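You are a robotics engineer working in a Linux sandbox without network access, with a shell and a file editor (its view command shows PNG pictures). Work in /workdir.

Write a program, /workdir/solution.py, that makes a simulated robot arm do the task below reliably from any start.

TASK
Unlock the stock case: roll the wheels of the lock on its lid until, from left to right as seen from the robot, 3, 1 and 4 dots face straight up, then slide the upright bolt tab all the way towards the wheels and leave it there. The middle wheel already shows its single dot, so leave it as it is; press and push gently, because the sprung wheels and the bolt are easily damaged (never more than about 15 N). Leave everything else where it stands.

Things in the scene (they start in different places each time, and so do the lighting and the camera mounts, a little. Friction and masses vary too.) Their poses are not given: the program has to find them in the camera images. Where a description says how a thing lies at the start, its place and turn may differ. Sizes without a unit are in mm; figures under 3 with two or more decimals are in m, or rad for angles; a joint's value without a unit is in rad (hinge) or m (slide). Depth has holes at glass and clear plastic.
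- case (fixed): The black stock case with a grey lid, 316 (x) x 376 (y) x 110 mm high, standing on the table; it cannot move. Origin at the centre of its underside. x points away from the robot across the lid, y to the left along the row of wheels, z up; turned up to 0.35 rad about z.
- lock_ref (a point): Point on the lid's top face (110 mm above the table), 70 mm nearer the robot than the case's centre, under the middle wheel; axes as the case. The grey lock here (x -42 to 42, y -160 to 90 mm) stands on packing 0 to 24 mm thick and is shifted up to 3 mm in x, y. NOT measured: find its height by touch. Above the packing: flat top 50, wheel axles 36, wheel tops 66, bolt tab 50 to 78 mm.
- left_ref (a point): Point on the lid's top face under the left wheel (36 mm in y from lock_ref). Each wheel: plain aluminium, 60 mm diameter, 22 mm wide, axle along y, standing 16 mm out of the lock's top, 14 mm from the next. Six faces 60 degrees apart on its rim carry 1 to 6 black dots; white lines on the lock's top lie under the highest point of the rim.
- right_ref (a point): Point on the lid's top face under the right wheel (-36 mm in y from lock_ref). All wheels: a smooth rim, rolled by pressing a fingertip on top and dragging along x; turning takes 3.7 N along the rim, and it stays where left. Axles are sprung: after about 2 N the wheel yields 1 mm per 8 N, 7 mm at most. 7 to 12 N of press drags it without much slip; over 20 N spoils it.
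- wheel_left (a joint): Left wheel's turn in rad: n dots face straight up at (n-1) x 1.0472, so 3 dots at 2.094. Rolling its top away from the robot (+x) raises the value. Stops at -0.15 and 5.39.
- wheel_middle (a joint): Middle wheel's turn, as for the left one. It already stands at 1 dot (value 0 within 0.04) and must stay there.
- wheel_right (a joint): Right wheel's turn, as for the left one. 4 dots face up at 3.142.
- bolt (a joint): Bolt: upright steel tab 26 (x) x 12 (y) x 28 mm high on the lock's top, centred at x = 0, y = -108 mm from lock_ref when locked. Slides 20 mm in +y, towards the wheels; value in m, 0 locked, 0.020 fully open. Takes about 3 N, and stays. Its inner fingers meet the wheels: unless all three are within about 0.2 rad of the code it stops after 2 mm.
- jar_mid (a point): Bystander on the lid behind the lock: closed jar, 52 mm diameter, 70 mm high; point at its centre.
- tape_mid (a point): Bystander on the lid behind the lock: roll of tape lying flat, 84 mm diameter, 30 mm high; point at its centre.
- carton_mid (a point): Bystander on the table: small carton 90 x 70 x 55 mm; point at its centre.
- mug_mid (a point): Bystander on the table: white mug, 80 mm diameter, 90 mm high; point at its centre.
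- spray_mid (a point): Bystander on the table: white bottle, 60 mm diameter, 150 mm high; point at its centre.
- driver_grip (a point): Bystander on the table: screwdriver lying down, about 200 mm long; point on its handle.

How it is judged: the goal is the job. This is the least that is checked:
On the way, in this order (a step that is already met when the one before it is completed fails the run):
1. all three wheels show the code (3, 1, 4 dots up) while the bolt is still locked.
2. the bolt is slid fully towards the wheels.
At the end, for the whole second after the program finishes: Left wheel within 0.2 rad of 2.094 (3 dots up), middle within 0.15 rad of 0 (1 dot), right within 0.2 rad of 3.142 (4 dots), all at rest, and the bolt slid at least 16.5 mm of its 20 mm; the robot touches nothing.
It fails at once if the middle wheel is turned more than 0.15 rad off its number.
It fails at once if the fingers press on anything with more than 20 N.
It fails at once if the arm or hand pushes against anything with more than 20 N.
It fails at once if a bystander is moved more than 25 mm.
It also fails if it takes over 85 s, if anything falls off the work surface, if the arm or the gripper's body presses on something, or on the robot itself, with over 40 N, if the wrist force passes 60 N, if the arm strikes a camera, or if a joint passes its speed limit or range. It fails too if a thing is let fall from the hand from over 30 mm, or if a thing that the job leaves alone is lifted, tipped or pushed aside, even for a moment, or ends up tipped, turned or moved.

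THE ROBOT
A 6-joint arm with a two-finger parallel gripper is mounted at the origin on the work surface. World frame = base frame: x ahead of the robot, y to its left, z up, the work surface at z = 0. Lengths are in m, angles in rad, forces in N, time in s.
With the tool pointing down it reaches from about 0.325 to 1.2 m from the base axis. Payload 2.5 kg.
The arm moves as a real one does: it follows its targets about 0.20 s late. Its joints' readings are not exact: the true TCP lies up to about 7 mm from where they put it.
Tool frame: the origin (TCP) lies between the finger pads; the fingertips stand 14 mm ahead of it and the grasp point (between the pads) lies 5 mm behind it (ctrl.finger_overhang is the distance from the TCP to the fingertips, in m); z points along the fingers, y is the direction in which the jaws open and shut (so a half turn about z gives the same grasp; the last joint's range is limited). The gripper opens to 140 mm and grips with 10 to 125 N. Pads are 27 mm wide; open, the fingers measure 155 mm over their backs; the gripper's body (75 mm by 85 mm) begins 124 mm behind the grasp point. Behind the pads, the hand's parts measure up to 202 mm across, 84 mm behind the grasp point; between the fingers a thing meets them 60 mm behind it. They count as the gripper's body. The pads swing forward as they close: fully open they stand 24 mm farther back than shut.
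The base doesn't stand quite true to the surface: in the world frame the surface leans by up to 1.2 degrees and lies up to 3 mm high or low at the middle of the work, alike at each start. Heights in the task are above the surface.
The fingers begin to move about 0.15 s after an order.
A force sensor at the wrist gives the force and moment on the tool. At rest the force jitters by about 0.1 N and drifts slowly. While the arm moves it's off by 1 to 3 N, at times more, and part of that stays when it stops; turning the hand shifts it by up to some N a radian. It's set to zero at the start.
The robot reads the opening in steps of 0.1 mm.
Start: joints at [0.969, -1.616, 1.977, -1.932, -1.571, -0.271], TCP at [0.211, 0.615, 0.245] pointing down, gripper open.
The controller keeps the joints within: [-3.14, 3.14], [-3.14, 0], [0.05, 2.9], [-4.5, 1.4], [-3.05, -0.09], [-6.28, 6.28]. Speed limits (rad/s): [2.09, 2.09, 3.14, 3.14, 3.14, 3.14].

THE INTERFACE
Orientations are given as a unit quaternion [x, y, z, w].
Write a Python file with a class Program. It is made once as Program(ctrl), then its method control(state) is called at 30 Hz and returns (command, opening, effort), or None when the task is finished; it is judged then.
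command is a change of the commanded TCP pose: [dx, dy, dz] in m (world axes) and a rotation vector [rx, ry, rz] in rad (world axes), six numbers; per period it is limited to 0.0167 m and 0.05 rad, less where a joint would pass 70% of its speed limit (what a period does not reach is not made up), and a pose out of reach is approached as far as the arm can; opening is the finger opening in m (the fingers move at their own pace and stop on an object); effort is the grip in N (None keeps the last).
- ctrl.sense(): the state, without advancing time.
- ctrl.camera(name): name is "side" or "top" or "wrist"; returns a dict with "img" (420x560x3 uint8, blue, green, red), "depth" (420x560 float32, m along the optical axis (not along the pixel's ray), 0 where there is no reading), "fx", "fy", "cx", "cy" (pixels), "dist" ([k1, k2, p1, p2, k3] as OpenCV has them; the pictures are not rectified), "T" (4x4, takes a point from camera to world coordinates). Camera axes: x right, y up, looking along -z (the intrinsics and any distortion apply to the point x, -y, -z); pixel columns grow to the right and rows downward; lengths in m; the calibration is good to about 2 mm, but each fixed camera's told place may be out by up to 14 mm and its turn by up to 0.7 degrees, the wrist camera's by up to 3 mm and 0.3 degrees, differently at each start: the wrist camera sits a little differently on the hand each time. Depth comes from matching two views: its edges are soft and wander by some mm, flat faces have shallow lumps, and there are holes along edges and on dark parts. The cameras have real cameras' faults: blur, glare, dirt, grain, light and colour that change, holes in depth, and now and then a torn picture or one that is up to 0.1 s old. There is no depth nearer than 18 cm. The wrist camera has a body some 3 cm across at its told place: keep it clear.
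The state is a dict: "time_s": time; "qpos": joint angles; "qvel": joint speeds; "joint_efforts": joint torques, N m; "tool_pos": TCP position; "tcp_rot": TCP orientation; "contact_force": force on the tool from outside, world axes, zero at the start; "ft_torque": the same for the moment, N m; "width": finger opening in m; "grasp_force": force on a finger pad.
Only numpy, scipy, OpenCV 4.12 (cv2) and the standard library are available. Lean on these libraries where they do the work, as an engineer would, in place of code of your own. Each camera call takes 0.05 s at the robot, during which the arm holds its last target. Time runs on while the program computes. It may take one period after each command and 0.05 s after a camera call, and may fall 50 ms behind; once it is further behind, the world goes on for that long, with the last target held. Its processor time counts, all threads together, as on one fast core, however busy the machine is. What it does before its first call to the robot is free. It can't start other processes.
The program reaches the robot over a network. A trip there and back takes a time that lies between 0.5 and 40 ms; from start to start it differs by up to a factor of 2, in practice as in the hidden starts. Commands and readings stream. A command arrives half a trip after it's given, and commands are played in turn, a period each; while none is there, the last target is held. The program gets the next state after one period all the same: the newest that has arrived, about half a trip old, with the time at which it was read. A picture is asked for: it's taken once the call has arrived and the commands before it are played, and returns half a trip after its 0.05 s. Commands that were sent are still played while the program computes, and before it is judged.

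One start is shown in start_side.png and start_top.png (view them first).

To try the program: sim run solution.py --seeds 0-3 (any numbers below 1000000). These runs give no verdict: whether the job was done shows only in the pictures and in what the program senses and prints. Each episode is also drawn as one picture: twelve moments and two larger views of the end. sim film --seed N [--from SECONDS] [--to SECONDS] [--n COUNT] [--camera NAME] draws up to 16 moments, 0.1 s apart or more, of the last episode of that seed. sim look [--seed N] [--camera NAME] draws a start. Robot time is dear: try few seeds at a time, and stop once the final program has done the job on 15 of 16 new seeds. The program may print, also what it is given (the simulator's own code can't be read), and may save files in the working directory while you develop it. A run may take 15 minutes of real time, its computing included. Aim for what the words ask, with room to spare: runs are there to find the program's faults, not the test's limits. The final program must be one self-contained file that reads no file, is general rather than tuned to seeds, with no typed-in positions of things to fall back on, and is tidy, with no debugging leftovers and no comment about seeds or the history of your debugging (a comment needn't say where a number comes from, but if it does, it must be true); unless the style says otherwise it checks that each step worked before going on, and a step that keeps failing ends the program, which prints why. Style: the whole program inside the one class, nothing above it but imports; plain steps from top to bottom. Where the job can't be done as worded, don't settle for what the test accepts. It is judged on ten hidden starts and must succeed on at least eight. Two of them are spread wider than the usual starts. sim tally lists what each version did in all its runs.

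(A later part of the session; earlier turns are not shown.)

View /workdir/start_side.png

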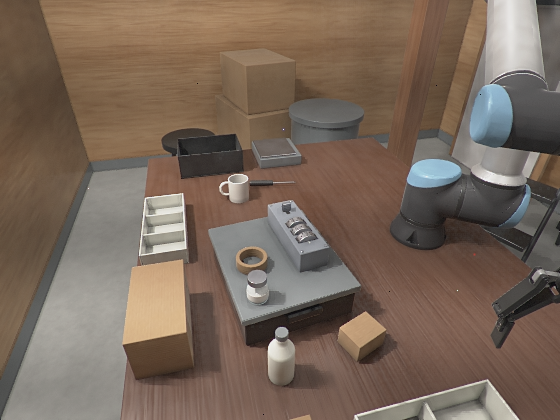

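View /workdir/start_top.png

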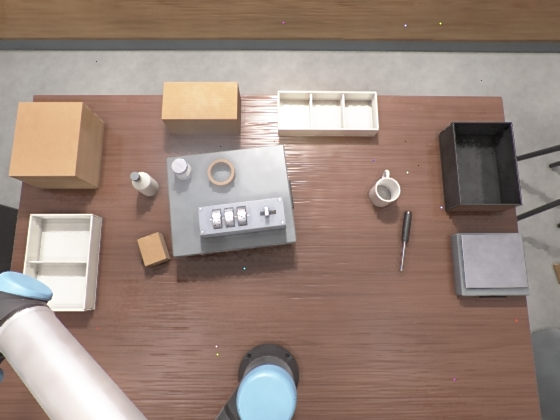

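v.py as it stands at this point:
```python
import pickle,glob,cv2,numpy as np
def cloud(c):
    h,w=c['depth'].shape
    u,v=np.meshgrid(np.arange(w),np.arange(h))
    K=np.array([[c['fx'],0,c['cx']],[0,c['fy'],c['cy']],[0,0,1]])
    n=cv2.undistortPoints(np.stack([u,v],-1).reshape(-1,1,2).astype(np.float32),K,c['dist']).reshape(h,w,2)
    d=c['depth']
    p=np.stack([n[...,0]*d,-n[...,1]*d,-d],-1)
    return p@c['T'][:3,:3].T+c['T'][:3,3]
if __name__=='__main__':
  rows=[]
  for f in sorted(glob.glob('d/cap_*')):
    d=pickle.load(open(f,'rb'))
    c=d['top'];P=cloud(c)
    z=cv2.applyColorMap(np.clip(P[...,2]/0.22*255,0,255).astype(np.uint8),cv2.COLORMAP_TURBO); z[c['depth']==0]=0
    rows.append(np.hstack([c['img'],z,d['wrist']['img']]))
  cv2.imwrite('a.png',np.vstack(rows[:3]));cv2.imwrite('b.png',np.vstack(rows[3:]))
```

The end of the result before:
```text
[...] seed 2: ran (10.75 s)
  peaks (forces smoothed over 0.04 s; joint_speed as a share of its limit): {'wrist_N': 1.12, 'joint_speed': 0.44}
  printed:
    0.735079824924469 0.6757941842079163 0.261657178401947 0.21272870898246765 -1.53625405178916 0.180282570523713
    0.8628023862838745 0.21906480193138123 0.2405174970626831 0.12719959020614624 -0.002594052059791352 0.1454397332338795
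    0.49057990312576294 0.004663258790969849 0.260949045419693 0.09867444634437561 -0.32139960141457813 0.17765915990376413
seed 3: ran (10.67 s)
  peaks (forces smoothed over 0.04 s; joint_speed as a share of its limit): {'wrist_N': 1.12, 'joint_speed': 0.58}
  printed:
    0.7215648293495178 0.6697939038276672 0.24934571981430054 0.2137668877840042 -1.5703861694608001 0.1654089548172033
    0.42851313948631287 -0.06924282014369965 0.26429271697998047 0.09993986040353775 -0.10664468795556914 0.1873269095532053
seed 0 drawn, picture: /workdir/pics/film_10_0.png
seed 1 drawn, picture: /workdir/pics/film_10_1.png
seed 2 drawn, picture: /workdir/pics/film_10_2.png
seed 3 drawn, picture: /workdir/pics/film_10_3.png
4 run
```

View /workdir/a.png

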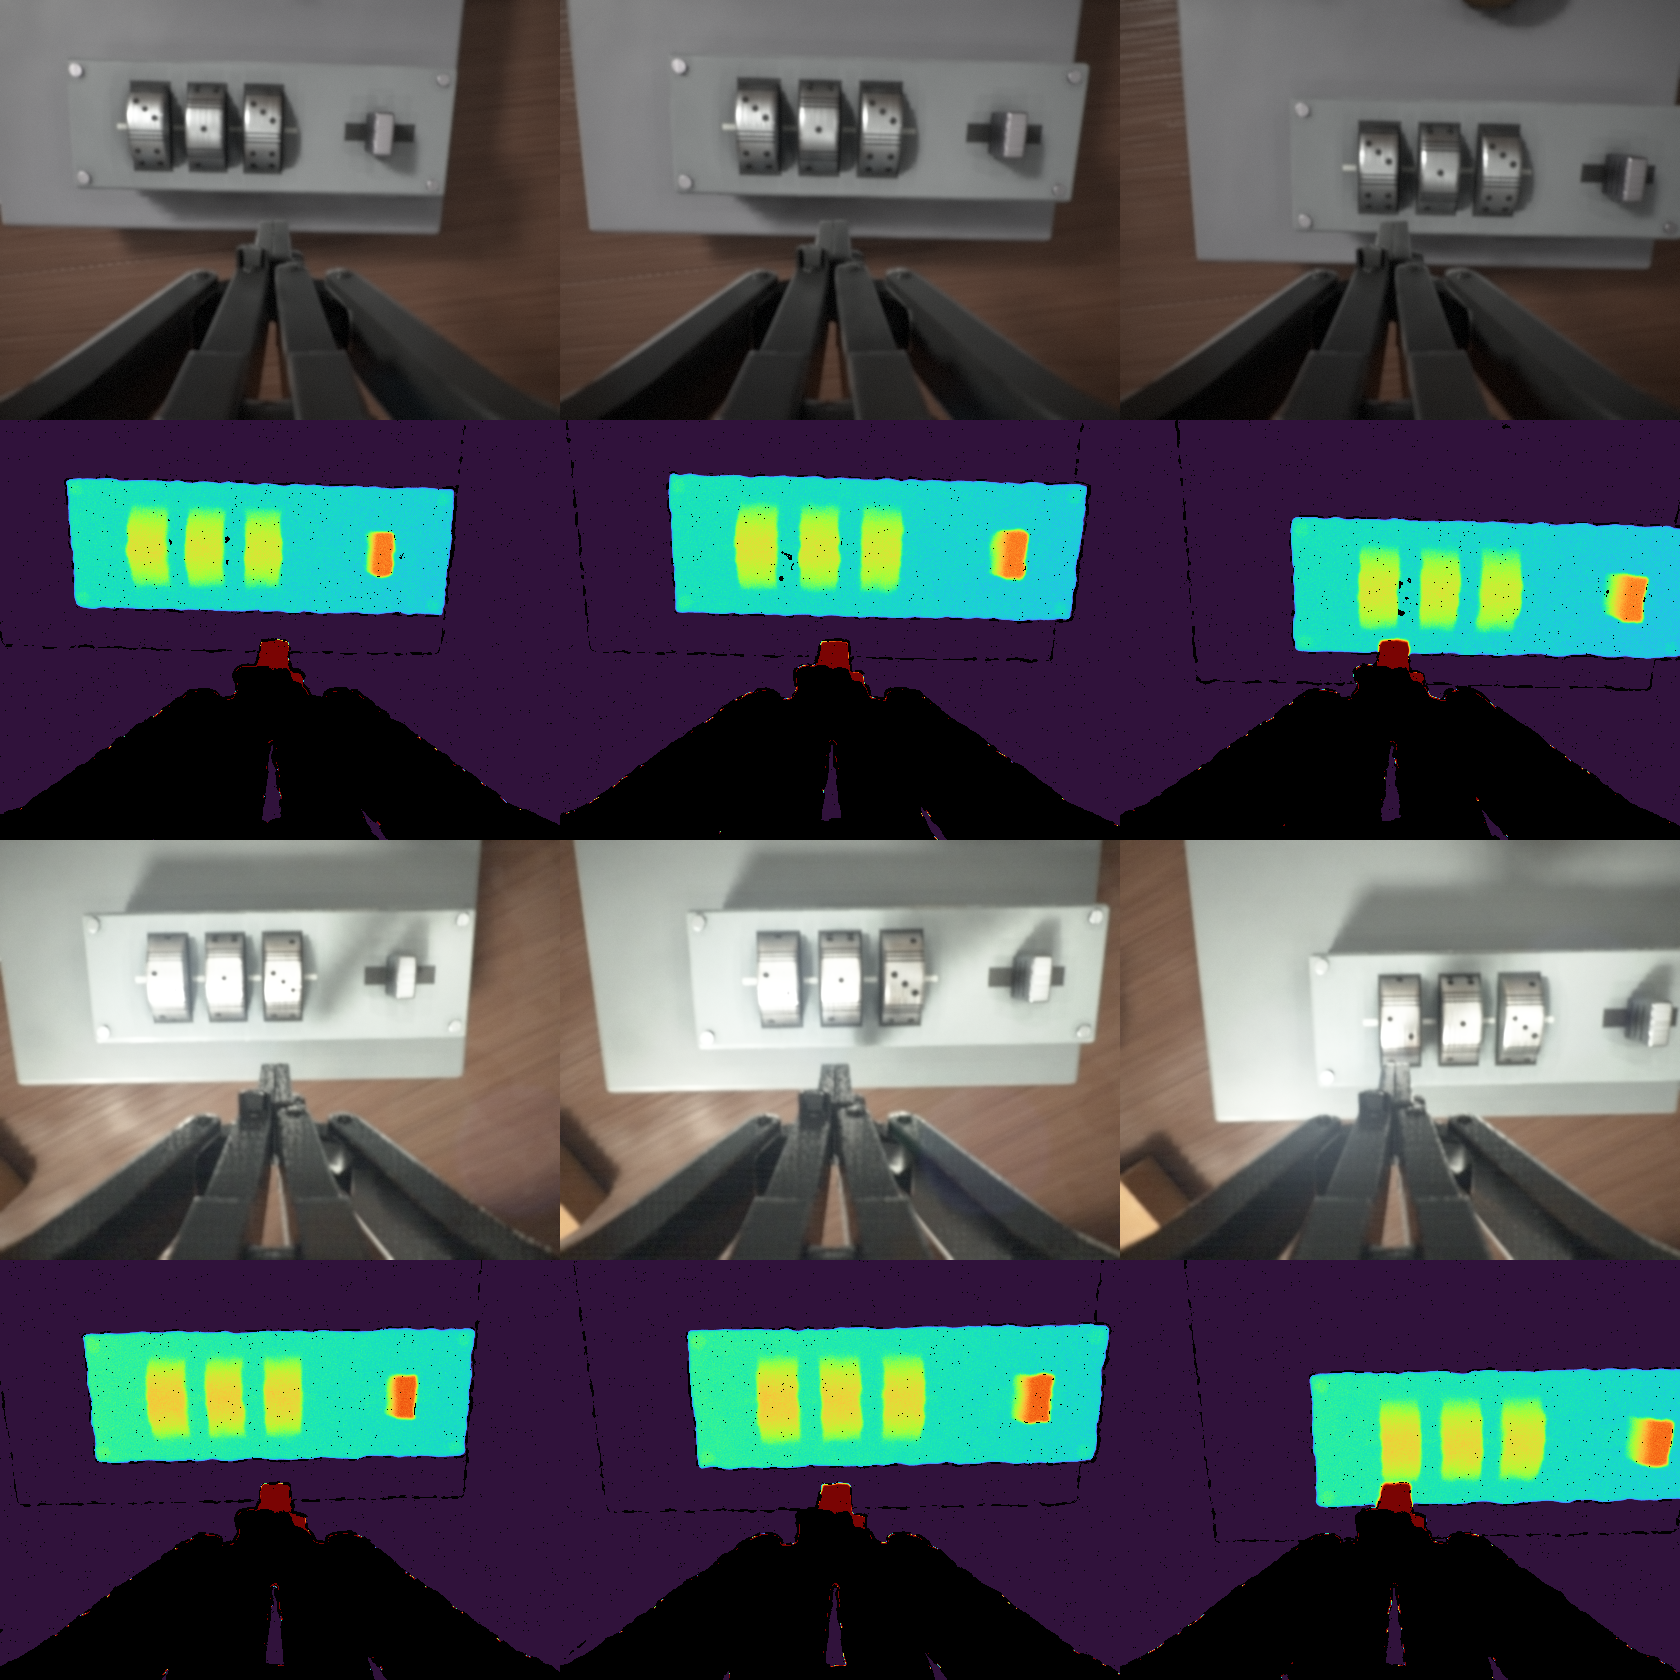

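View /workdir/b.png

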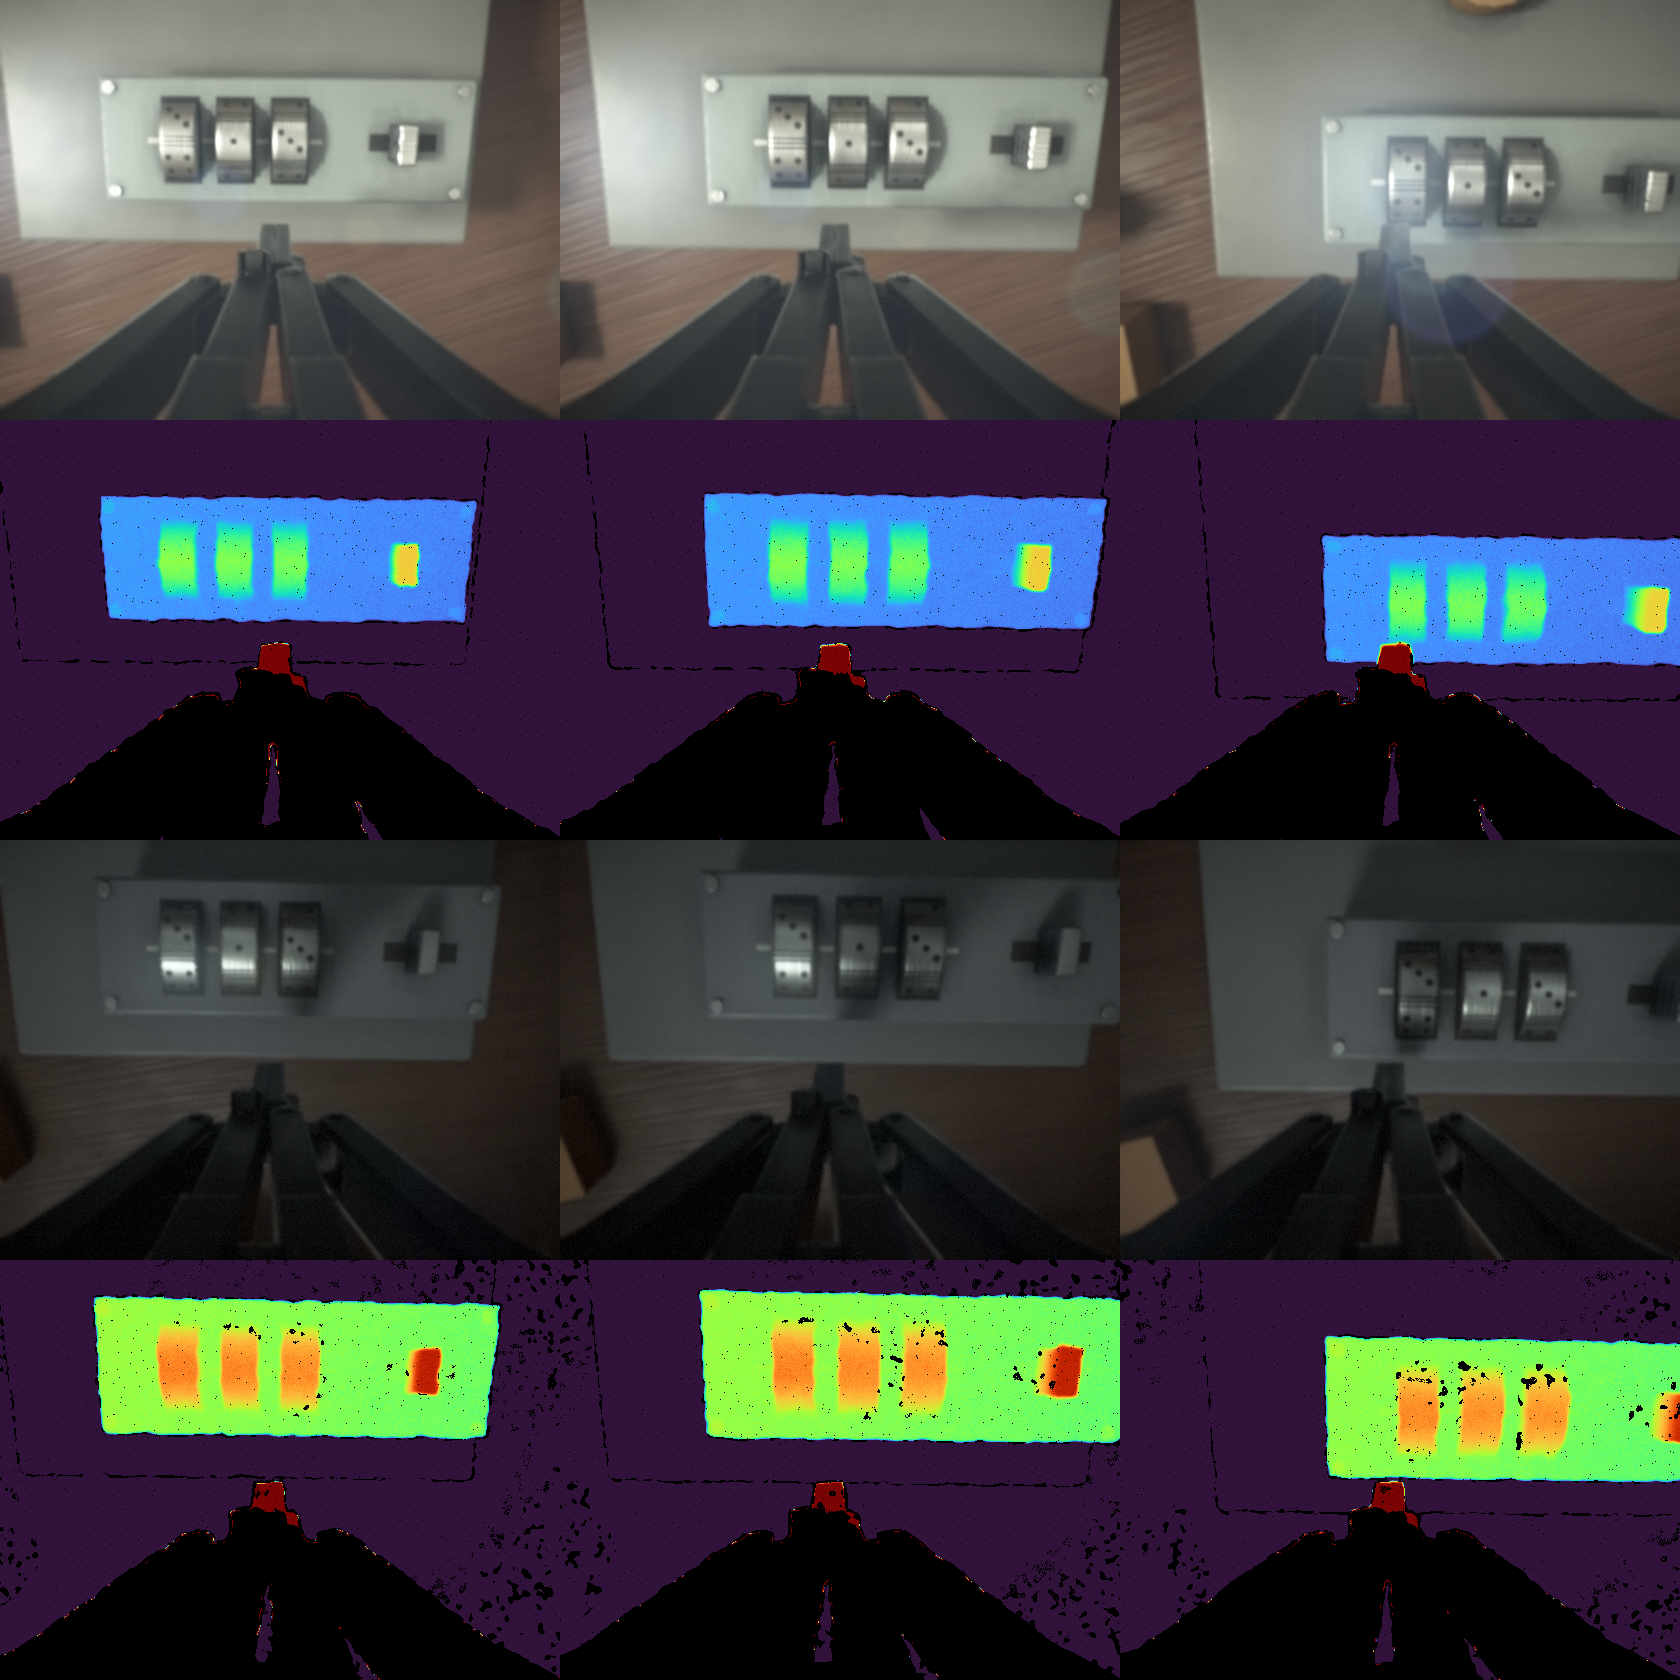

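```bash
cd /workdir; cat > v2.py <<'E'
import pickle,glob,cv2,numpy as np
from v import cloud
from scipy.spatial.transform import Rotation as Rot
np.set_printoptions(precision=4,suppress=True)
def fit(c,o,A):
    P=cloud(c); ok=c['depth']>0
    L=(P-o)@A
    near=ok&(abs(L[...,0])<0.065)&(abs(L[...,1]+0.035)<0.15)&(abs(L[...,2])<0.03)
    q=L[near][::5]; X=np.c_[q[:,:2],np.ones(len(q))]; co=np.array([0,0,np.median(q[:,2])])
    for t in (0.006,0.003,0.002):
        k=abs(q[:,2]-X@co)<t; co=np.linalg.lstsq(X[k],q[k,2],rcond=None)[0]
    h=L[...,2]-L[...,0]*co[0]-L[...,1]*co[1]-co[2]
    m=(near&(abs(h)<0.004)).astype(np.uint8)
    m=cv2.morphologyEx(m,cv2.MORPH_CLOSE,np.ones((3,3),np.uint8))
    m=cv2.morphologyEx(m,cv2.MORPH_OPEN,np.ones((5,5),np.uint8))
    (cx,cy),(a,b),ang=cv2.minAreaRect(L[(m>0)&near][:,:2].astype(np.float32))
    yaw=(np.radians(ang)+(0 if a<b else np.pi/2)+np.pi/2)%np.pi-np.pi/2
    n=np.array([-co[0],-co[1],1]);n/=np.linalg.norm(n)
    x=np.array([np.cos(yaw),np.sin(yaw),0]);x-=n*(n@x);x/=np.linalg.norm(x)
    B=np.c_[x,np.cross(n,x),n]
    o2=o+A@(np.array([cx,cy,co@[cx,cy,1]])+B@[0,0.035,0]);A2=A@B
    L=(P-o2)@A2
    s=''
    for y in(0.036,0,-0.036):
        k=ok&(abs(L[...,0])<0.035)&(abs(L[...,1]-y)<0.018)&(L[...,2]>0.008)&(L[...,2]<0.022)
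        k2=k&(abs(L[...,0])<0.004)&(abs(L[...,1]-y)<0.007)
        s+=' [%.1f %.1f %.1f]'%(L[k][:,0].mean()*1e3,(L[k][:,1].mean()-y)*1e3,np.median(L[k2][:,2])*1e3)
    k=ok&(abs(L[...,0])<0.025)&(abs(L[...,1]+.1)<0.03)&(L[...,2]>0.024)&(L[...,2]<0.032)
    if k.sum():s+=' tab %s'%(L[k].mean(0)*1e3).round(1)
    print('%.1f %.1f'%(min(a,b)*1e3,max(a,b)*1e3),o2,Rot.from_matrix(A2).as_euler('xyz'),s)
    return o2,A2
def proj(c,W):
    q=(W-c['T'][:3,3])@c['T'][:3,:3]
    return (c['cx']+c['fx']*q[...,0]/-q[...,2]).astype(np.float32),(c['cy']+c['fy']*q[...,1]/q[...,2]).astype(np.float32)
def unroll(c,o,A):
    th,y=np.meshgrid(np.linspace(1.1,-1.1,265),np.linspace(0.055,-0.055,441),indexing='ij')
    W=np.stack([0.03*np.sin(th),y,0.03*np.cos(th)-0.014],-1)@A.T+o
    im=cv2.remap(c['img'],*proj(c,W),cv2.INTER_CUBIC)
    return np.clip(im*(230/np.percentile(im,99)),0,255).astype(np.uint8)
if __name__=='__main__':
  rows=[]
  for k,f in enumerate(sorted(glob.glob('d/e1_*'))):
    d=pickle.load(open(f,'rb')); print(f,d['o'])
    fit(d['pics'][0][1],d['o'],d['A'])
    o,A=fit(d['pics'][1][1],d['o'],d['A'])
    for t,c,st in d['pics'][1:3]:
        P=cloud(c); R=Rot.from_quat(st['tcp_rot']).as_matrix(); L=(P-st['tool_pos'])@R
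        k=(c['depth']>0)&(abs(L[...,0])<0.025)&(abs(L[...,1])<0.02)&(L[...,2]>-0.015)&(L[...,2]<0.008)
        print('   finger',np.percentile(L[k],[3,50,97],axis=0).T.ravel()*1e3,st['width'])
    rows.append(np.hstack([unroll(d['pics'][i][1],o,A) for i in (1,2,5,6)]))
  cv2.imwrite('a.png',np.vstack(rows))
E
python3 v2.py
```

View /workdir/a.png

```text
d/e1_1799220080813.pk [ 0.4322 -0.0344  0.1873]
82.8 249.2 [ 0.4345 -0.0245  0.1864] [ 0.0115 -0.0065 -0.1298]  [0.7 -0.8 16.1] [0.6 -1.0 15.7] [0.0 -0.6 15.8] tab [   0.4 -107.6   27. ]
83.0 248.7 [ 0.4341 -0.0251  0.1863] [ 0.0118 -0.0062 -0.1324]  [0.5 -1.2 15.8] [0.8 -0.2 15.8] [0.9 -0.4 15.9] tab [   0.2 -107.4   27.3]
   finger [  4.5747  13.8556  14.5974  -7.1057   0.1423   8.1086 -14.153   -5.7249
   6.3781] 0.0
   finger [  1.6545  13.9355  14.6505  -7.4937   0.1664  10.7255 -14.5157  -5.8055
   6.598 ] 0.0
d/e1_1799220081022.pk [0.5035 0.0077 0.1786]
82.4 249.1 [0.4981 0.0078 0.1801] [ 0.017  -0.002  -0.4556]  [-0.3 -1.0 16.0] [-0.0 -0.4 16.0] [0.1 -0.3 16.1] tab [   0.5 -107.5   27.4]
82.9 248.7 [0.4975 0.0074 0.1801] [ 0.0166 -0.0033 -0.449 ]  [0.5 -0.9 15.9] [0.4 -0.3 16.2] [0.5 -0.2 16.0] tab [   0.5 -107.4   27.3]
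   finger [ -3.2516  11.9068  12.7918  -7.2902   0.1763  14.5823 -14.4624  -4.5873
   6.4778] 0.0
   finger [ -1.2616  11.9347  12.6777  -6.5255   0.6479  12.8757 -14.5707  -5.0691
   6.7929] 0.0
d/e1_1799220081335.pk [0.5016 0.0379 0.1777]
83.1 248.8 [0.4923 0.033  0.1691] [ 0.0108 -0.0042 -0.3336]  [0.5 -0.4 16.1] [0.7 -0.3 16.1] [0.7 -0.2 16.1] tab [   0.7 -107.4   27.3]
83.5 249.1 [0.4917 0.0329 0.169 ] [ 0.0108 -0.0051 -0.3245]  [1.3 -0.4 16.2] [0.8 -0.3 16.1] [0.5 0.1 16.1] tab [  -0.1 -107.    27.4]
   finger [  0.8551  11.0839  11.7165  -7.4966   0.5731   7.7855 -14.3944  -4.0873
   6.9141] 0.0
   finger [ -1.6989  11.0577  11.6657  -7.3564   0.6074  12.9038 -14.1503  -4.2005
   6.752 ] 0.0
d/e1_1799220081373.pk [0.4936 0.0553 0.1772]
82.9 249.2 [0.5047 0.041  0.1857] [ 0.0132 -0.0045 -0.173 ]  [-0.3 -0.9 16.2] [0.3 -0.6 16.1] [0.1 -0.2 15.9] tab [   0.3 -107.6   27.4]
82.8 249.5 [0.5042 0.0401 0.1857] [ 0.0135 -0.0051 -0.1702]  [0.6 -0.2 16.1] [0.3 0.0 16.0] [-0.0 0.4 16.0] tab [   0.2 -106.5   27.4]
   finger [  0.3475  12.4549  12.9483 -10.2808  -1.4216   8.3456 -14.4877  -3.5171
   6.59  ] 0.0
   finger [ -0.3052  12.6259  13.3034  -9.8022  -3.0773   9.4116 -14.6153  -4.307
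   6.3278] 0.0
```

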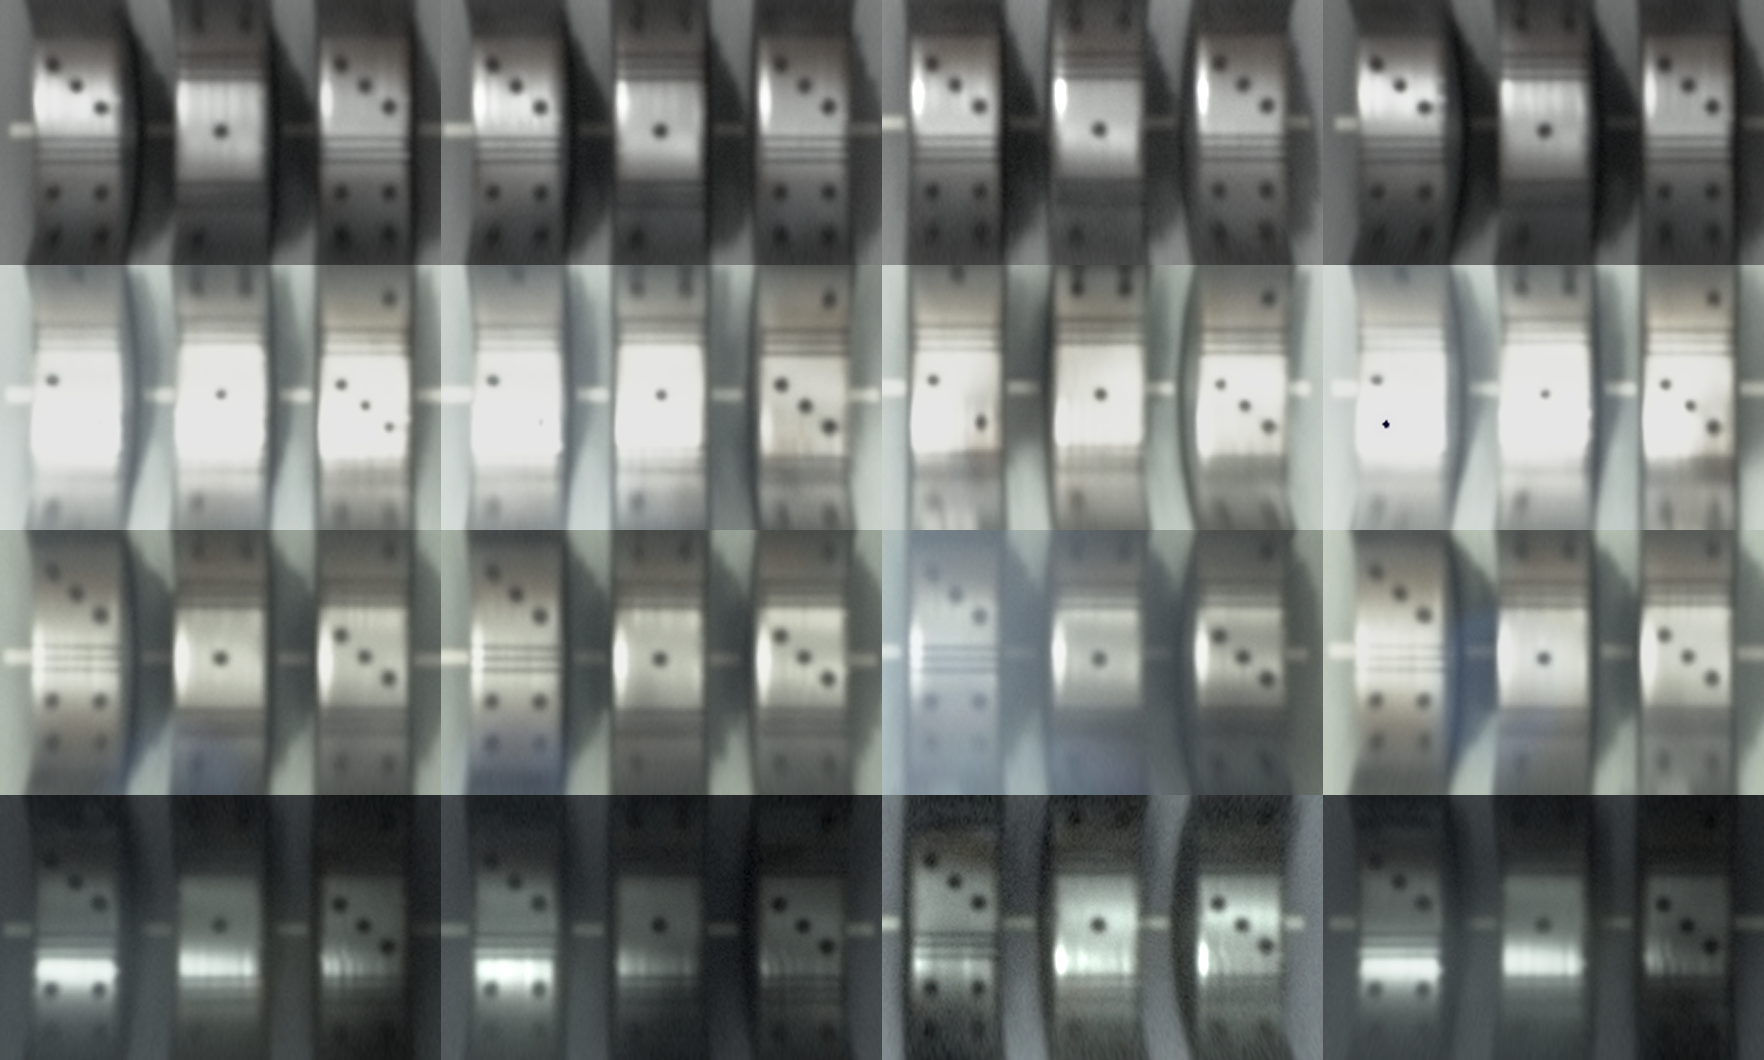

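```bash
cd /workdir; cat > solution.py <<'E'
import cv2
import numpy as np
from scipy.ndimage import gaussian_filter, grey_closing, map_coordinates, maximum_filter1d
from scipy.optimize import least_squares
from scipy.spatial.transform import Rotation


class Program:
    """Dials 3-1-4 on the lock with the shut fingertips, then slides the bolt open.

    Places are fingertip places in the lock's frame: origin on the lock's flat top at the middle
    wheel, x away from the robot, y to the left, z up. Every step that moves is a generator
    which yields one command per control period.
    """

    DT = 1 / 30
    TIME_LIMIT = 80.0
    MIN_REACH = 0.335

    # The lock.
    LOCK_SIZE = np.array([0.084, 0.250])
    LOCK_CENTRE_Y = -0.035
    RADIUS = 0.030
    WHEEL_TOP = 0.016
    WHEEL_Y = {"left": 0.036, "middle": 0.0, "right": -0.036}
    FACE = np.pi / 3
    CODE = {"left": 2 * FACE, "middle": 0.0, "right": 3 * FACE}
    TAB_Y = -0.108
    TAB_TOP = 0.028
    TAB_HALF = 0.006
    BOLT_TRAVEL = 0.020

    # The dots of each face, as (row along the rim, column across it).
    DOT_ROW, DOT_COLUMN = 0.18, 0.006
    DIAGONAL = [(1, 1), (-1, -1)]
    CORNERS = DIAGONAL + [(1, -1), (-1, 1)]
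    DOTS = [[(0, 0)], DIAGONAL, DIAGONAL + [(0, 0)],
            CORNERS, CORNERS + [(0, 0)], CORNERS + [(0, 1), (0, -1)]]
    TURNS = np.arange(-0.25, 5.5, 0.01)

    # The work.
    FINGER_HALF = 0.0075
    CLEAR_Z = 0.040
    VIEWS = [(-0.045, 0.0), (-0.060, -0.045), (-0.040, 0.045), (-0.085, 0.01), (-0.035, -0.08)]
    TOLERANCE = 0.06
    MAX_STROKE = 0.026
    PRESS = 9.0
    WHEEL_STIFFNESS = 8000.0
    FORCE_LIMIT = 15.0

    class Failure(Exception):
        """A step did not work."""

    def __init__(self, ctrl):
        self.ctrl = ctrl
        self.state = None
        self.opening = 0.14
        self.target = self.attitude = None
        self.origin = self.axes = None
        self.force_zero = np.zeros(3)
        self.touch_z = None
        self.evidence = {name: [] for name in self.WHEEL_Y}
        self.steps = self.run()

    def control(self, state):
        self.state = state
        command = next(self.steps, None)
        return None if command is None else (command, self.opening, 40.0)

    # ---------------------------------------------------------------- the job

    def run(self):
        self.target = np.array(self.state["tool_pos"])
        self.attitude = Rotation.from_quat(self.state["tcp_rot"])
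        try:
            self.find_lock()
            yield from self.go_to_lock()
            yield from self.measure_lock()
            yield from self.dial("left")
            yield from self.dial("right")
            yield from self.check_code()
            yield from self.open_bolt()
            yield from self.check_code()
            print("Done: the wheels show 3, 1, 4 and the bolt is open.")
        except self.Failure as reason:
            print("Stopped:", reason)
        yield from self.glide(self.target + [0, 0, 0.04], 0.6)
        yield from self.hold(0.3)

    def find_lock(self):
        """Rough lock frame from the top camera: the raised block of the lock's size."""
        for _ in range(4):
            points, valid = self.cloud(self.ctrl.camera("top"))
            raised = valid & (points[..., 2] > 0.143) & (points[..., 2] < 0.23)
            count, labels = cv2.connectedComponents(self.clean(raised))
            for label in range(1, count):
                block = points[raised & (labels == label)]
                if len(block) < 500:
                    continue
                centre, size, yaw = self.rectangle(block)
                if np.all(abs(size - self.LOCK_SIZE - 0.01) < 0.025) and abs(yaw) < 1.0:
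                    self.axes = Rotation.from_euler("z", yaw).as_matrix()
                    self.origin = np.r_[centre, np.median(block[:, 2])] - self.LOCK_CENTRE_Y * self.axes[:, 1]
                    return
        raise self.Failure("the top camera does not see the lock")

    def go_to_lock(self):
        """Shut the fingers, rise, and swing round the base to above the lock."""
        self.opening = 0.0
        goal = self.tcp_at([-0.06, self.LOCK_CENTRE_Y, 0.065])
        yield from self.glide(np.r_[self.target[:2], goal[2] + 0.03], 0.7)
        halfway = (self.target + goal) / 2
        radius = (np.hypot(*self.target[:2]) + np.hypot(*goal[:2])) / 2
        bulge = np.r_[halfway[:2] * (radius / np.hypot(*halfway[:2]) - 1), 0.01]
        yield from self.glide(goal, 3.0, self.square_attitude(), bulge)
        yield from self.settle()
        if self.state["width"] > 0.003:
            raise self.Failure("the fingers did not shut")

    def measure_lock(self):
        """Exact lock frame from the wrist camera's depth; the hand is then squared to it."""
        for _ in range(4):
            picture = self.ctrl.camera("wrist")
            fitted = self.fit_lock(picture)
            yield from self.glide(self.tcp_at([-0.06, self.LOCK_CENTRE_Y, 0.055]), 0.5, self.square_attitude())
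            yield from self.settle()
            if fitted and self.fit_lock(self.ctrl.camera("wrist")):
                self.note_dots()
                return
        raise self.Failure("the wrist camera cannot measure the lock")

    def dial(self, name):
        """Read the wheel and roll it, until it shows its number."""
        for _ in range(6):
            error = self.CODE[name] - (yield from self.read_wheel(name))
            if abs(error) < self.TOLERANCE:
                return
            strokes = int(np.ceil(abs(error) * self.RADIUS / self.MAX_STROKE))
            for _ in range(min(strokes, 2)):
                yield from self.stroke(name, error * self.RADIUS / strokes)
            yield from self.move(np.r_[self.tip()[:2], self.CLEAR_Z - 0.01])
        raise self.Failure(f"the {name} wheel does not come to its number")

    def check_code(self):
        """Read all three wheels afresh."""
        self.evidence = {name: [] for name in self.WHEEL_Y}
        for name in ("right", "middle", "left"):
            error = self.CODE[name] - (yield from self.read_wheel(name))
            if abs(error) > 0.13:
                raise self.Failure(f"the {name} wheel is {error:+.2f} rad from its number")

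    def open_bolt(self):
        """Push the tab to its end stop and check with the camera that it is there."""
        tab = yield from self.look_at_tab()
        for _ in range(3):
            yield from self.push_tab(tab)
            tab = yield from self.look_at_tab()
            travel = tab - self.TAB_Y
            print(f"{self.state['time_s']:.1f} s: bolt seen at {travel * 1000:.1f} mm")
            if travel > self.BOLT_TRAVEL - 0.002:
                return
        raise self.Failure(f"the bolt stops after {travel * 1000:.0f} mm")

    # ---------------------------------------------------------------- touching

    def stroke(self, name, length):
        """Press the flat of the fingertips on a wheel and drag it `length` along x."""
        self.check_time(6.0)
        self.evidence[name] = []
        y = self.WHEEL_Y[name]
        hover = self.WHEEL_TOP + 0.006 if self.touch_z is None else self.touch_z + 0.002
        yield from self.move([-length / 2, y, max(self.tip()[2], hover + 0.002)])
        yield from self.move([-length / 2, y, hover])
        yield from self.zero_force()

        while self.force()[2] < 2.0:
            if self.tip()[2] < self.WHEEL_TOP - 0.008:
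                raise self.Failure(f"no touch on the {name} wheel")
            yield self.nudge([0, 0, -0.003 * self.DT])
        self.touch_z = self.measured_tip()[2]
        for _ in range(18):
            yield self.nudge([0, 0, self.press_correction()])

        periods = int(15 + abs(length) / 0.018 / self.DT)
        for share in np.r_[np.diff(self.ease(np.linspace(0, 1, periods + 1))), np.zeros(8)]:
            yield self.nudge([share * length, 0, self.press_correction()])
        yield from self.move(np.r_[self.tip()[:2], self.touch_z + 0.004])
        yield from self.hold(0.1)

    def press_correction(self):
        """Change of height that steers the press to PRESS, allowing for motion still to come."""
        force = self.force()
        if np.linalg.norm(force) > self.FORCE_LIMIT + 1:
            raise self.Failure(f"the wheel pushes back with {np.linalg.norm(force):.0f} N")
        to_come = self.tip()[2] - self.measured_tip()[2]
        return np.clip(0.08 * (force[2] - self.PRESS) / self.WHEEL_STIFFNESS, -0.0001, 0.0002)

    def push_tab(self, tab):
        """Set the fingers down beyond the tab and push it towards the wheels until it stops."""
        self.check_time(10.0)
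        contact = tab - self.TAB_HALF - self.FINGER_HALF
        end = self.TAB_Y + self.BOLT_TRAVEL - self.TAB_HALF - self.FINGER_HALF
        yield from self.move([0, contact - 0.008, self.CLEAR_Z])
        yield from self.move([0, contact - 0.008, 0.012])
        yield from self.zero_force()
        while self.force()[1] > -7.0 and self.tip()[1] < end + 0.007:
            yield self.nudge([0, 0.003 * self.DT, 0])
        yield from self.move(self.tip() - [0, 0.006, 0])
        yield from self.move(np.r_[self.tip()[:2], self.CLEAR_Z])

    def zero_force(self):
        yield from self.settle()
        readings = []
        for _ in range(4):
            readings.append(self.state["contact_force"])
            yield from self.hold(self.DT)
        self.force_zero = np.mean(readings, axis=0)

    def force(self):
        return (self.state["contact_force"] - self.force_zero) @ self.axes

    # ---------------------------------------------------------------- seeing

    def fit_lock(self, picture):
        """Refine the lock's frame from a wrist picture; False if the shape does not match."""
        points, valid = self.cloud(picture)
        local = (points - self.origin) @ self.axes
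        near = valid & np.all(abs(local - [0, self.LOCK_CENTRE_Y, 0]) < [0.072, 0.16, 0.03], axis=-1)
        if near.sum() < 10000:
            return False

        # The flat top gives the height and the lean, its outline the place and the turn.
        sample = local[near][::7]
        design = np.c_[sample[:, :2], np.ones(len(sample))]
        plane = np.array([0, 0, np.median(sample[:, 2])])
        for band in (0.006, 0.003, 0.002):
            flat = abs(sample[:, 2] - design @ plane) < band
            plane = np.linalg.lstsq(design[flat], sample[flat, 2], rcond=None)[0]
        top = near & (abs(local[..., 2] - local[..., :2] @ plane[:2] - plane[2]) < 0.004)
        count, labels, stats, _ = cv2.connectedComponentsWithStats(self.clean(top))
        if count < 2:
            return False
        centre, size, yaw = self.rectangle(local[top & (labels == 1 + np.argmax(stats[1:, cv2.CC_STAT_AREA]))])
        if np.any(abs(size - self.LOCK_SIZE) > 0.007):
            return False
        turn = Rotation.from_euler("zyx", [yaw, -plane[0], plane[1]]).as_matrix()
        origin = self.origin + self.axes @ (np.r_[centre, plane @ np.r_[centre, 1]] - self.LOCK_CENTRE_Y * turn[:, 1])
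        axes = self.axes @ turn

        # The rims give the axle, and so the line along which the wheels are highest.
        x, y, z = ((points[near] - origin) @ axes).T
        off_wheel = np.min([abs(y - wheel_y) for wheel_y in self.WHEEL_Y.values()], axis=0)
        rim = (off_wheel < 0.006) & (abs(x) < 0.02) & (z > 0.005)
        if rim.sum() < 500:
            return False
        axle_z = self.WHEEL_TOP - self.RADIUS
        axle = least_squares(lambda c: 1000 * (np.hypot(x[rim] - c[0], z[rim] - c[1]) - self.RADIUS),
                             [0, axle_z], loss="soft_l1", f_scale=0.5).x
        if np.any(abs(axle - [0, axle_z]) > 0.004):
            return False
        self.origin, self.axes = origin + axes @ [axle[0], 0, axle[1] - axle_z], axes
        return True

    def read_wheel(self, name):
        """The wheel's turn; glare hides dots, so views are added until one turn clearly wins."""
        views = list(self.VIEWS)
        while True:
            if self.evidence[name]:
                score = np.mean(self.evidence[name], axis=0)
                turn = self.TURNS[np.argmax(score)]
                lead = score.max() - score[abs(self.TURNS - turn) > 0.15].max()
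                if score.max() > 0.3 and lead > 0.45 / len(self.evidence[name]) ** 0.7:
                    print(f"{self.state['time_s']:.1f} s: {name} wheel at {turn:.2f} rad (lead {lead:.2f})")
                    return turn
            if not views:
                raise self.Failure(f"the dots of the {name} wheel cannot be read")
            self.check_time(2.0)
            x, y = views.pop(0)
            yield from self.move([x, self.WHEEL_Y[name] + y, self.CLEAR_Z])
            yield from self.settle()
            self.note_dots()

    def note_dots(self):
        """Take two wrist pictures and add what they say about each wheel to its evidence."""
        pictures = [self.ctrl.camera("wrist") for _ in range(2)]
        for name, y in self.WHEEL_Y.items():
            self.evidence[name].append(np.mean([self.score_turns(p, y) for p in pictures], axis=0))

    def score_turns(self, picture, wheel_y):
        """For each of TURNS: the dots seen where that turn puts dots, less those missing."""
        pitch = 0.0005
        angles = np.arange(-1.1, 1.1, pitch / self.RADIUS)
        across = np.arange(-22, 23) * pitch
        angle, y = np.meshgrid(angles, wheel_y + across, indexing="ij")
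        rim = np.stack([self.RADIUS * np.sin(angle), y, self.WHEEL_TOP - self.RADIUS * (1 - np.cos(angle))], -1)
        x, y, z = np.moveaxis((rim @ self.axes.T + self.origin - picture["T"][:3, 3]) @ picture["T"][:3, :3], -1, 0)
        pixels = [picture["cy"] + picture["fy"] * y / z, picture["cx"] - picture["fx"] * x / z]
        grey = cv2.medianBlur(cv2.cvtColor(picture["img"], cv2.COLOR_BGR2GRAY), 3).astype(float)
        strip = gaussian_filter(map_coordinates(grey, pixels, order=1, mode="nearest"), 1.0)

        # A dot is darker than its surroundings both along and across the rim; grooves and streaks are not.
        shade = np.log(strip + 5)
        darkness = np.minimum(grey_closing(shade, (13, 1)), grey_closing(shade, (1, 13))) - shade
        dot = maximum_filter1d(gaussian_filter(np.tanh(darkness / 0.15), 1.5), 3, axis=1)
        weight = np.clip((0.98 - abs(angle)) / 0.3, 0, 1)
        vote = weight * (dot - np.where(strip > 245, 0.05, 0.25)) / 0.6

        score = np.zeros(len(self.TURNS))
        for face, dots in enumerate(self.DOTS):
            for row, column in dots:
                place = (self.TURNS - face * self.FACE + row * self.DOT_ROW + np.pi) % (2 * np.pi) - np.pi
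                score += np.interp(place, angles, vote[:, np.argmin(abs(across - column * self.DOT_COLUMN))])
        return score

    def look_at_tab(self):
        """The y of the bolt tab's middle, from the depth of its top."""
        yield from self.move([-0.045, self.TAB_Y + self.BOLT_TRAVEL / 2, self.CLEAR_Z])
        yield from self.settle()
        for _ in range(4):
            points, valid = self.cloud(self.ctrl.camera("wrist"))
            local = (points[valid] - self.origin) @ self.axes
            middle = [0, self.TAB_Y + self.BOLT_TRAVEL / 2, self.TAB_TOP]
            top = local[np.all(abs(local - middle) < [0.018, 0.026, 0.004], axis=1)]
            if len(top) > 200:
                return np.mean(np.percentile(top[:, 1], [5, 95]))
        raise self.Failure("the bolt tab cannot be seen")

    @staticmethod
    def cloud(picture):
        """The world point of every pixel, and which pixels have depth."""
        depth = picture["depth"]
        pixels = np.stack(np.indices(depth.shape, np.float32)[::-1], -1).reshape(-1, 1, 2)
        matrix = np.array([[picture["fx"], 0, picture["cx"]], [0, picture["fy"], picture["cy"]], [0, 0, 1]])
        rays = cv2.undistortPoints(pixels, matrix, np.asarray(picture["dist"])).reshape(*depth.shape, 2)
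        points = np.stack([rays[..., 0] * depth, -rays[..., 1] * depth, -depth], -1)
        return points @ picture["T"][:3, :3].T + picture["T"][:3, 3], depth > 0

    @staticmethod
    def clean(mask):
        """The mask without pinholes and specks."""
        mask = cv2.morphologyEx(mask.astype(np.uint8), cv2.MORPH_CLOSE, np.ones((3, 3), np.uint8))
        return cv2.morphologyEx(mask, cv2.MORPH_OPEN, np.ones((5, 5), np.uint8))

    @staticmethod
    def rectangle(points):
        """Centre, (short, long) sides and heading of the short side of the points' outline."""
        centre, size, degrees = cv2.minAreaRect(points[:, :2].astype(np.float32))
        heading = np.radians(degrees) + (0 if size[0] < size[1] else np.pi / 2)
        return np.array(centre), np.sort(size), (heading + np.pi / 2) % np.pi - np.pi / 2

    # ---------------------------------------------------------------- moving

    def square_attitude(self):
        """Fingers down on the lock, pads' width along x, camera on the far side."""
        return Rotation.from_matrix(self.axes * [1, -1, -1])

    def tcp_at(self, tip):
        """The TCP's world place for a fingertip place, kept within the arm's reach."""
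        tcp = self.origin + self.axes @ (np.asarray(tip) + [0, 0, self.ctrl.finger_overhang])
        tcp[:2] *= max(1.0, self.MIN_REACH / np.hypot(*tcp[:2]))
        return tcp

    def tip(self):
        return (self.target - self.origin) @ self.axes - [0, 0, self.ctrl.finger_overhang]

    def measured_tip(self):
        return self.tip() + (self.state["tool_pos"] - self.target) @ self.axes

    def nudge(self, step):
        step = self.axes @ step
        self.target = self.target + step
        return np.r_[step, 0, 0, 0]

    def move(self, tip):
        goal = self.tcp_at(tip)
        distance = np.linalg.norm(goal - self.target)
        if distance > 1e-5:
            yield from self.glide(goal, 0.1 + 2.6 * np.sqrt(distance))

    def glide(self, goal, duration, attitude=None, bulge=0.0):
        """A smooth move of the TCP; `bulge` bends the path at its middle."""
        start, periods = self.target, int(np.ceil(duration / self.DT))
        turn = np.zeros(3) if attitude is None else (attitude * self.attitude.inv()).as_rotvec()
        shares = self.ease(np.linspace(0, 1, periods + 1))
        for before, share in zip(shares, shares[1:]):
            place = start + share * (goal - start) + 4 * share * (1 - share) * bulge
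            command = np.r_[place - self.target, (share - before) * turn]
            self.target, self.attitude = place, Rotation.from_rotvec(command[3:]) * self.attitude
            yield command

    @staticmethod
    def ease(share):
        return (1 - np.cos(np.pi * share)) / 2

    def hold(self, duration):
        for _ in range(round(duration / self.DT)):
            yield np.zeros(6)

    def settle(self):
        """Wait until the arm has caught up with its target."""
        yield from self.hold(0.2)
        for _ in range(45):
            if np.linalg.norm(self.state["tool_pos"] - self.target) < 0.0004:
                yield from self.hold(0.1)
                return
            yield from self.hold(self.DT)
        raise self.Failure("the arm does not reach its target")

    def check_time(self, needed):
        if self.state["time_s"] + needed > self.TIME_LIMIT:
            raise self.Failure("out of time")
E
cat > wrap.txt <<'E'

import pickle, time
_P = Program
class Program(_P):
    def __init__(s, ctrl):
        s.log=[]; s.pics=[]
        class C:
            finger_overhang=ctrl.finger_overhang
            def camera(_, n):
                c=ctrl.camera(n); s.pics.append((n,c,s.state,s.origin,s.axes,s.where())); return c
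        super().__init__(C())
    def where(s):
        import sys
        f=sys._getframe(2); return f.f_code.co_name
    def control(s, st):
        r=super().control(st)
        g=s.steps; names=[]
        while g is not None and hasattr(g,'gi_code'): names.append(g.gi_code.co_name); g=g.gi_yieldfrom
        s.log.append(('/'.join(names[1:]),st,s.target.copy(),s.force_zero.copy()))
        if r is None:
            fn='/workdir/d/r_%d.pk'%int(time.time()*1000); print(fn)
            pickle.dump(dict(log=s.log,pics=s.pics,o=s.origin,A=s.axes),open(fn,'wb'))
        return r
E
cat > t1.py <<'E'
import pickle,glob,numpy as np,time
from solution import Program
np.set_printoptions(precision=4,suppress=True)
class C: finger_overhang=0.014
for f in sorted(glob.glob('d/e1_*')):
    d=pickle.load(open(f,'rb')); p=Program(C()); p.origin,p.axes=d['o'],d['A']
    for i in (0,1,2,1):
        t=time.time();print(p.fit_lock(d['pics'][i][1]),p.origin,time.time()-t)
    for t,c,st in d['pics']:
        s=t+' \t'
        for n,y in p.WHEEL_Y.items():
            sc=p.score_turns(c,y); tu=p.TURNS[sc.argmax()]; k=abs(p.TURNS-tu)>0.15
            s+='%5.2f (%.2f, lead %.2f vs %.2f)   '%(tu,sc.max(),sc.max()-sc[k].max(),p.TURNS[k][sc[k].argmax()])
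        print(s)
E
python3 t1.py
```

```text
True [ 0.4345 -0.0249  0.1863] 0.11839485168457031
True [ 0.4343 -0.0253  0.1863] 0.07546210289001465
True [ 0.4343 -0.0249  0.1861] 0.07237124443054199
True [ 0.4343 -0.0253  0.1863] 0.06694793701171875
high 	 2.46 (1.77, lead 0.98 vs 1.42)    0.00 (0.94, lead 0.84 vs 2.08)    2.47 (2.90, lead 1.43 vs 1.42)   
mid 	 2.46 (3.96, lead 1.34 vs 4.56)    0.00 (1.07, lead 0.82 vs 2.08)    2.46 (4.40, lead 1.65 vs 4.56)   
low 	 2.46 (4.50, lead 1.67 vs 4.56)    0.00 (1.19, lead 0.84 vs 2.09)    2.47 (4.96, lead 1.67 vs 4.56)   
low 	 2.46 (4.43, lead 1.69 vs 4.56)    0.00 (1.14, lead 0.83 vs 2.09)    2.47 (4.97, lead 1.66 vs 4.56)   
low 	 2.46 (4.52, lead 1.67 vs 4.56)    0.00 (1.16, lead 0.84 vs 2.09)    2.47 (5.02, lead 1.66 vs 4.56)   
left 	 2.47 (4.29, lead 1.62 vs 4.57)    0.02 (1.19, lead 0.89 vs 2.11)    2.48 (4.30, lead 1.70 vs 4.57)   
right 	 2.47 (3.44, lead 1.38 vs 4.57)    0.01 (1.09, lead 0.86 vs 2.10)    2.47 (4.66, lead 1.64 vs 4.57)   
True [0.4979 0.0076 0.1803] 0.08489513397216797
True [0.4975 0.0073 0.1803] 0.07682180404663086
True [0.4974 0.0071 0.1798] 0.07820487022399902
True [0.4975 0.0073 0.1803] 0.07123398780822754
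high 	 1.00 (0.43, lead 0.33 vs 5.37)    0.03 (-0.13, lead 0.09 vs 0.29)    2.03 (0.78, lead 0.25 vs 0.95)   
mid 	 1.00 (0.82, lead 0.33 vs 5.37)    0.03 (0.42, lead 0.25 vs 2.11)    2.03 (2.49, lead 0.43 vs 4.12)   
low 	 1.00 (0.88, lead 0.40 vs 5.37)    0.02 (0.58, lead 0.21 vs 2.11)    2.02 (3.87, lead 1.06 vs 4.12)   
low 	 1.00 (0.57, lead 0.34 vs 5.37)    0.02 (0.24, lead 0.21 vs 2.11)    2.02 (3.82, lead 0.73 vs 4.12)   
low 	 1.00 (0.89, lead 0.40 vs 2.05)    0.02 (0.59, lead 0.21 vs 2.11)    2.02 (3.85, lead 1.07 vs 4.12)   
left 	 1.01 (2.08, lead 0.40 vs 2.06)    0.03 (0.77, lead 0.62 vs 2.12)    2.03 (3.18, lead 0.44 vs 4.12)   
right 	 1.00 (0.71, lead 0.34 vs 5.37)    0.03 (0.26, lead 0.26 vs 2.12)    2.03 (3.19, lead 0.43 vs 4.13)   
True [0.4923 0.033  0.1693] 0.08018112182617188
True [0.4919 0.0329 0.1693] 0.07156729698181152
True [0.4917 0.0331 0.169 ] 0.07338643074035645
True [0.492  0.033  0.1693] 0.07548379898071289
high 	 2.64 (0.83, lead 0.76 vs 1.60)    0.04 (0.69, lead 0.92 vs 2.12)    2.14 (2.74, lead 0.80 vs 1.09)   
mid 	 2.63 (2.37, lead 1.45 vs 1.59)    0.03 (0.75, lead 0.92 vs 2.12)    2.13 (3.03, lead 0.88 vs 1.08)   
low 	 2.63 (3.40, lead 1.65 vs 4.72)    0.03 (0.83, lead 0.85 vs 2.11)    2.13 (3.17, lead 0.89 vs 1.08)   
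low 	 2.63 (3.52, lead 1.65 vs 4.72)    0.03 (0.81, lead 0.84 vs 2.11)    2.13 (3.19, lead 0.90 vs 1.08)   
low 	 2.63 (3.37, lead 1.65 vs 4.72)    0.03 (0.83, lead 0.85 vs 2.11)    2.13 (3.15, lead 0.87 vs 1.08)   
left 	 2.63 (0.53, lead 0.58 vs 1.58)    0.03 (0.67, lead 0.90 vs 2.11)    2.13 (3.03, lead 0.96 vs 4.23)   
right 	 2.64 (3.08, lead 1.63 vs 4.73)    0.03 (0.72, lead 0.92 vs 2.11)    2.14 (3.43, lead 0.93 vs 4.24)   
True [0.5041 0.0409 0.1859] 0.06622481346130371
True [0.5041 0.0402 0.1858] 0.06641650199890137
True [0.5044 0.041  0.1855] 0.07539558410644531
True [0.5041 0.0402 0.1858] 0.07561516761779785
high 	 1.44 (-0.30, lead 0.28 vs 2.49)    0.04 (0.64, lead 0.93 vs 2.12)    2.11 (2.59, lead 0.96 vs 4.21)   
mid 	 2.47 (0.69, lead 0.02 vs 1.43)    0.03 (0.66, lead 0.91 vs 2.12)    2.11 (2.93, lead 0.99 vs 4.20)   
low 	 2.47 (0.65, lead 0.18 vs 1.43)    0.03 (0.80, lead 0.87 vs 2.10)    2.11 (3.64, lead 0.89 vs 4.20)   
low 	 2.47 (0.83, lead 0.37 vs 1.43)    0.03 (0.78, lead 0.89 vs 2.11)    2.11 (3.75, lead 0.88 vs 4.20)   
low 	 2.47 (0.82, lead 0.29 vs 1.44)    0.03 (0.78, lead 0.84 vs 2.10)    2.11 (3.68, lead 0.86 vs 4.20)   
left 	 2.47 (3.99, lead 1.65 vs 4.57)    0.03 (0.99, lead 0.93 vs 2.11)    2.12 (2.77, lead 0.76 vs 4.22)   
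right 	 2.48 (0.69, lead 0.33 vs 1.43)    0.04 (0.60, lead 0.95 vs 2.13)    2.11 (3.52, lead 0.98 vs 4.20)
```

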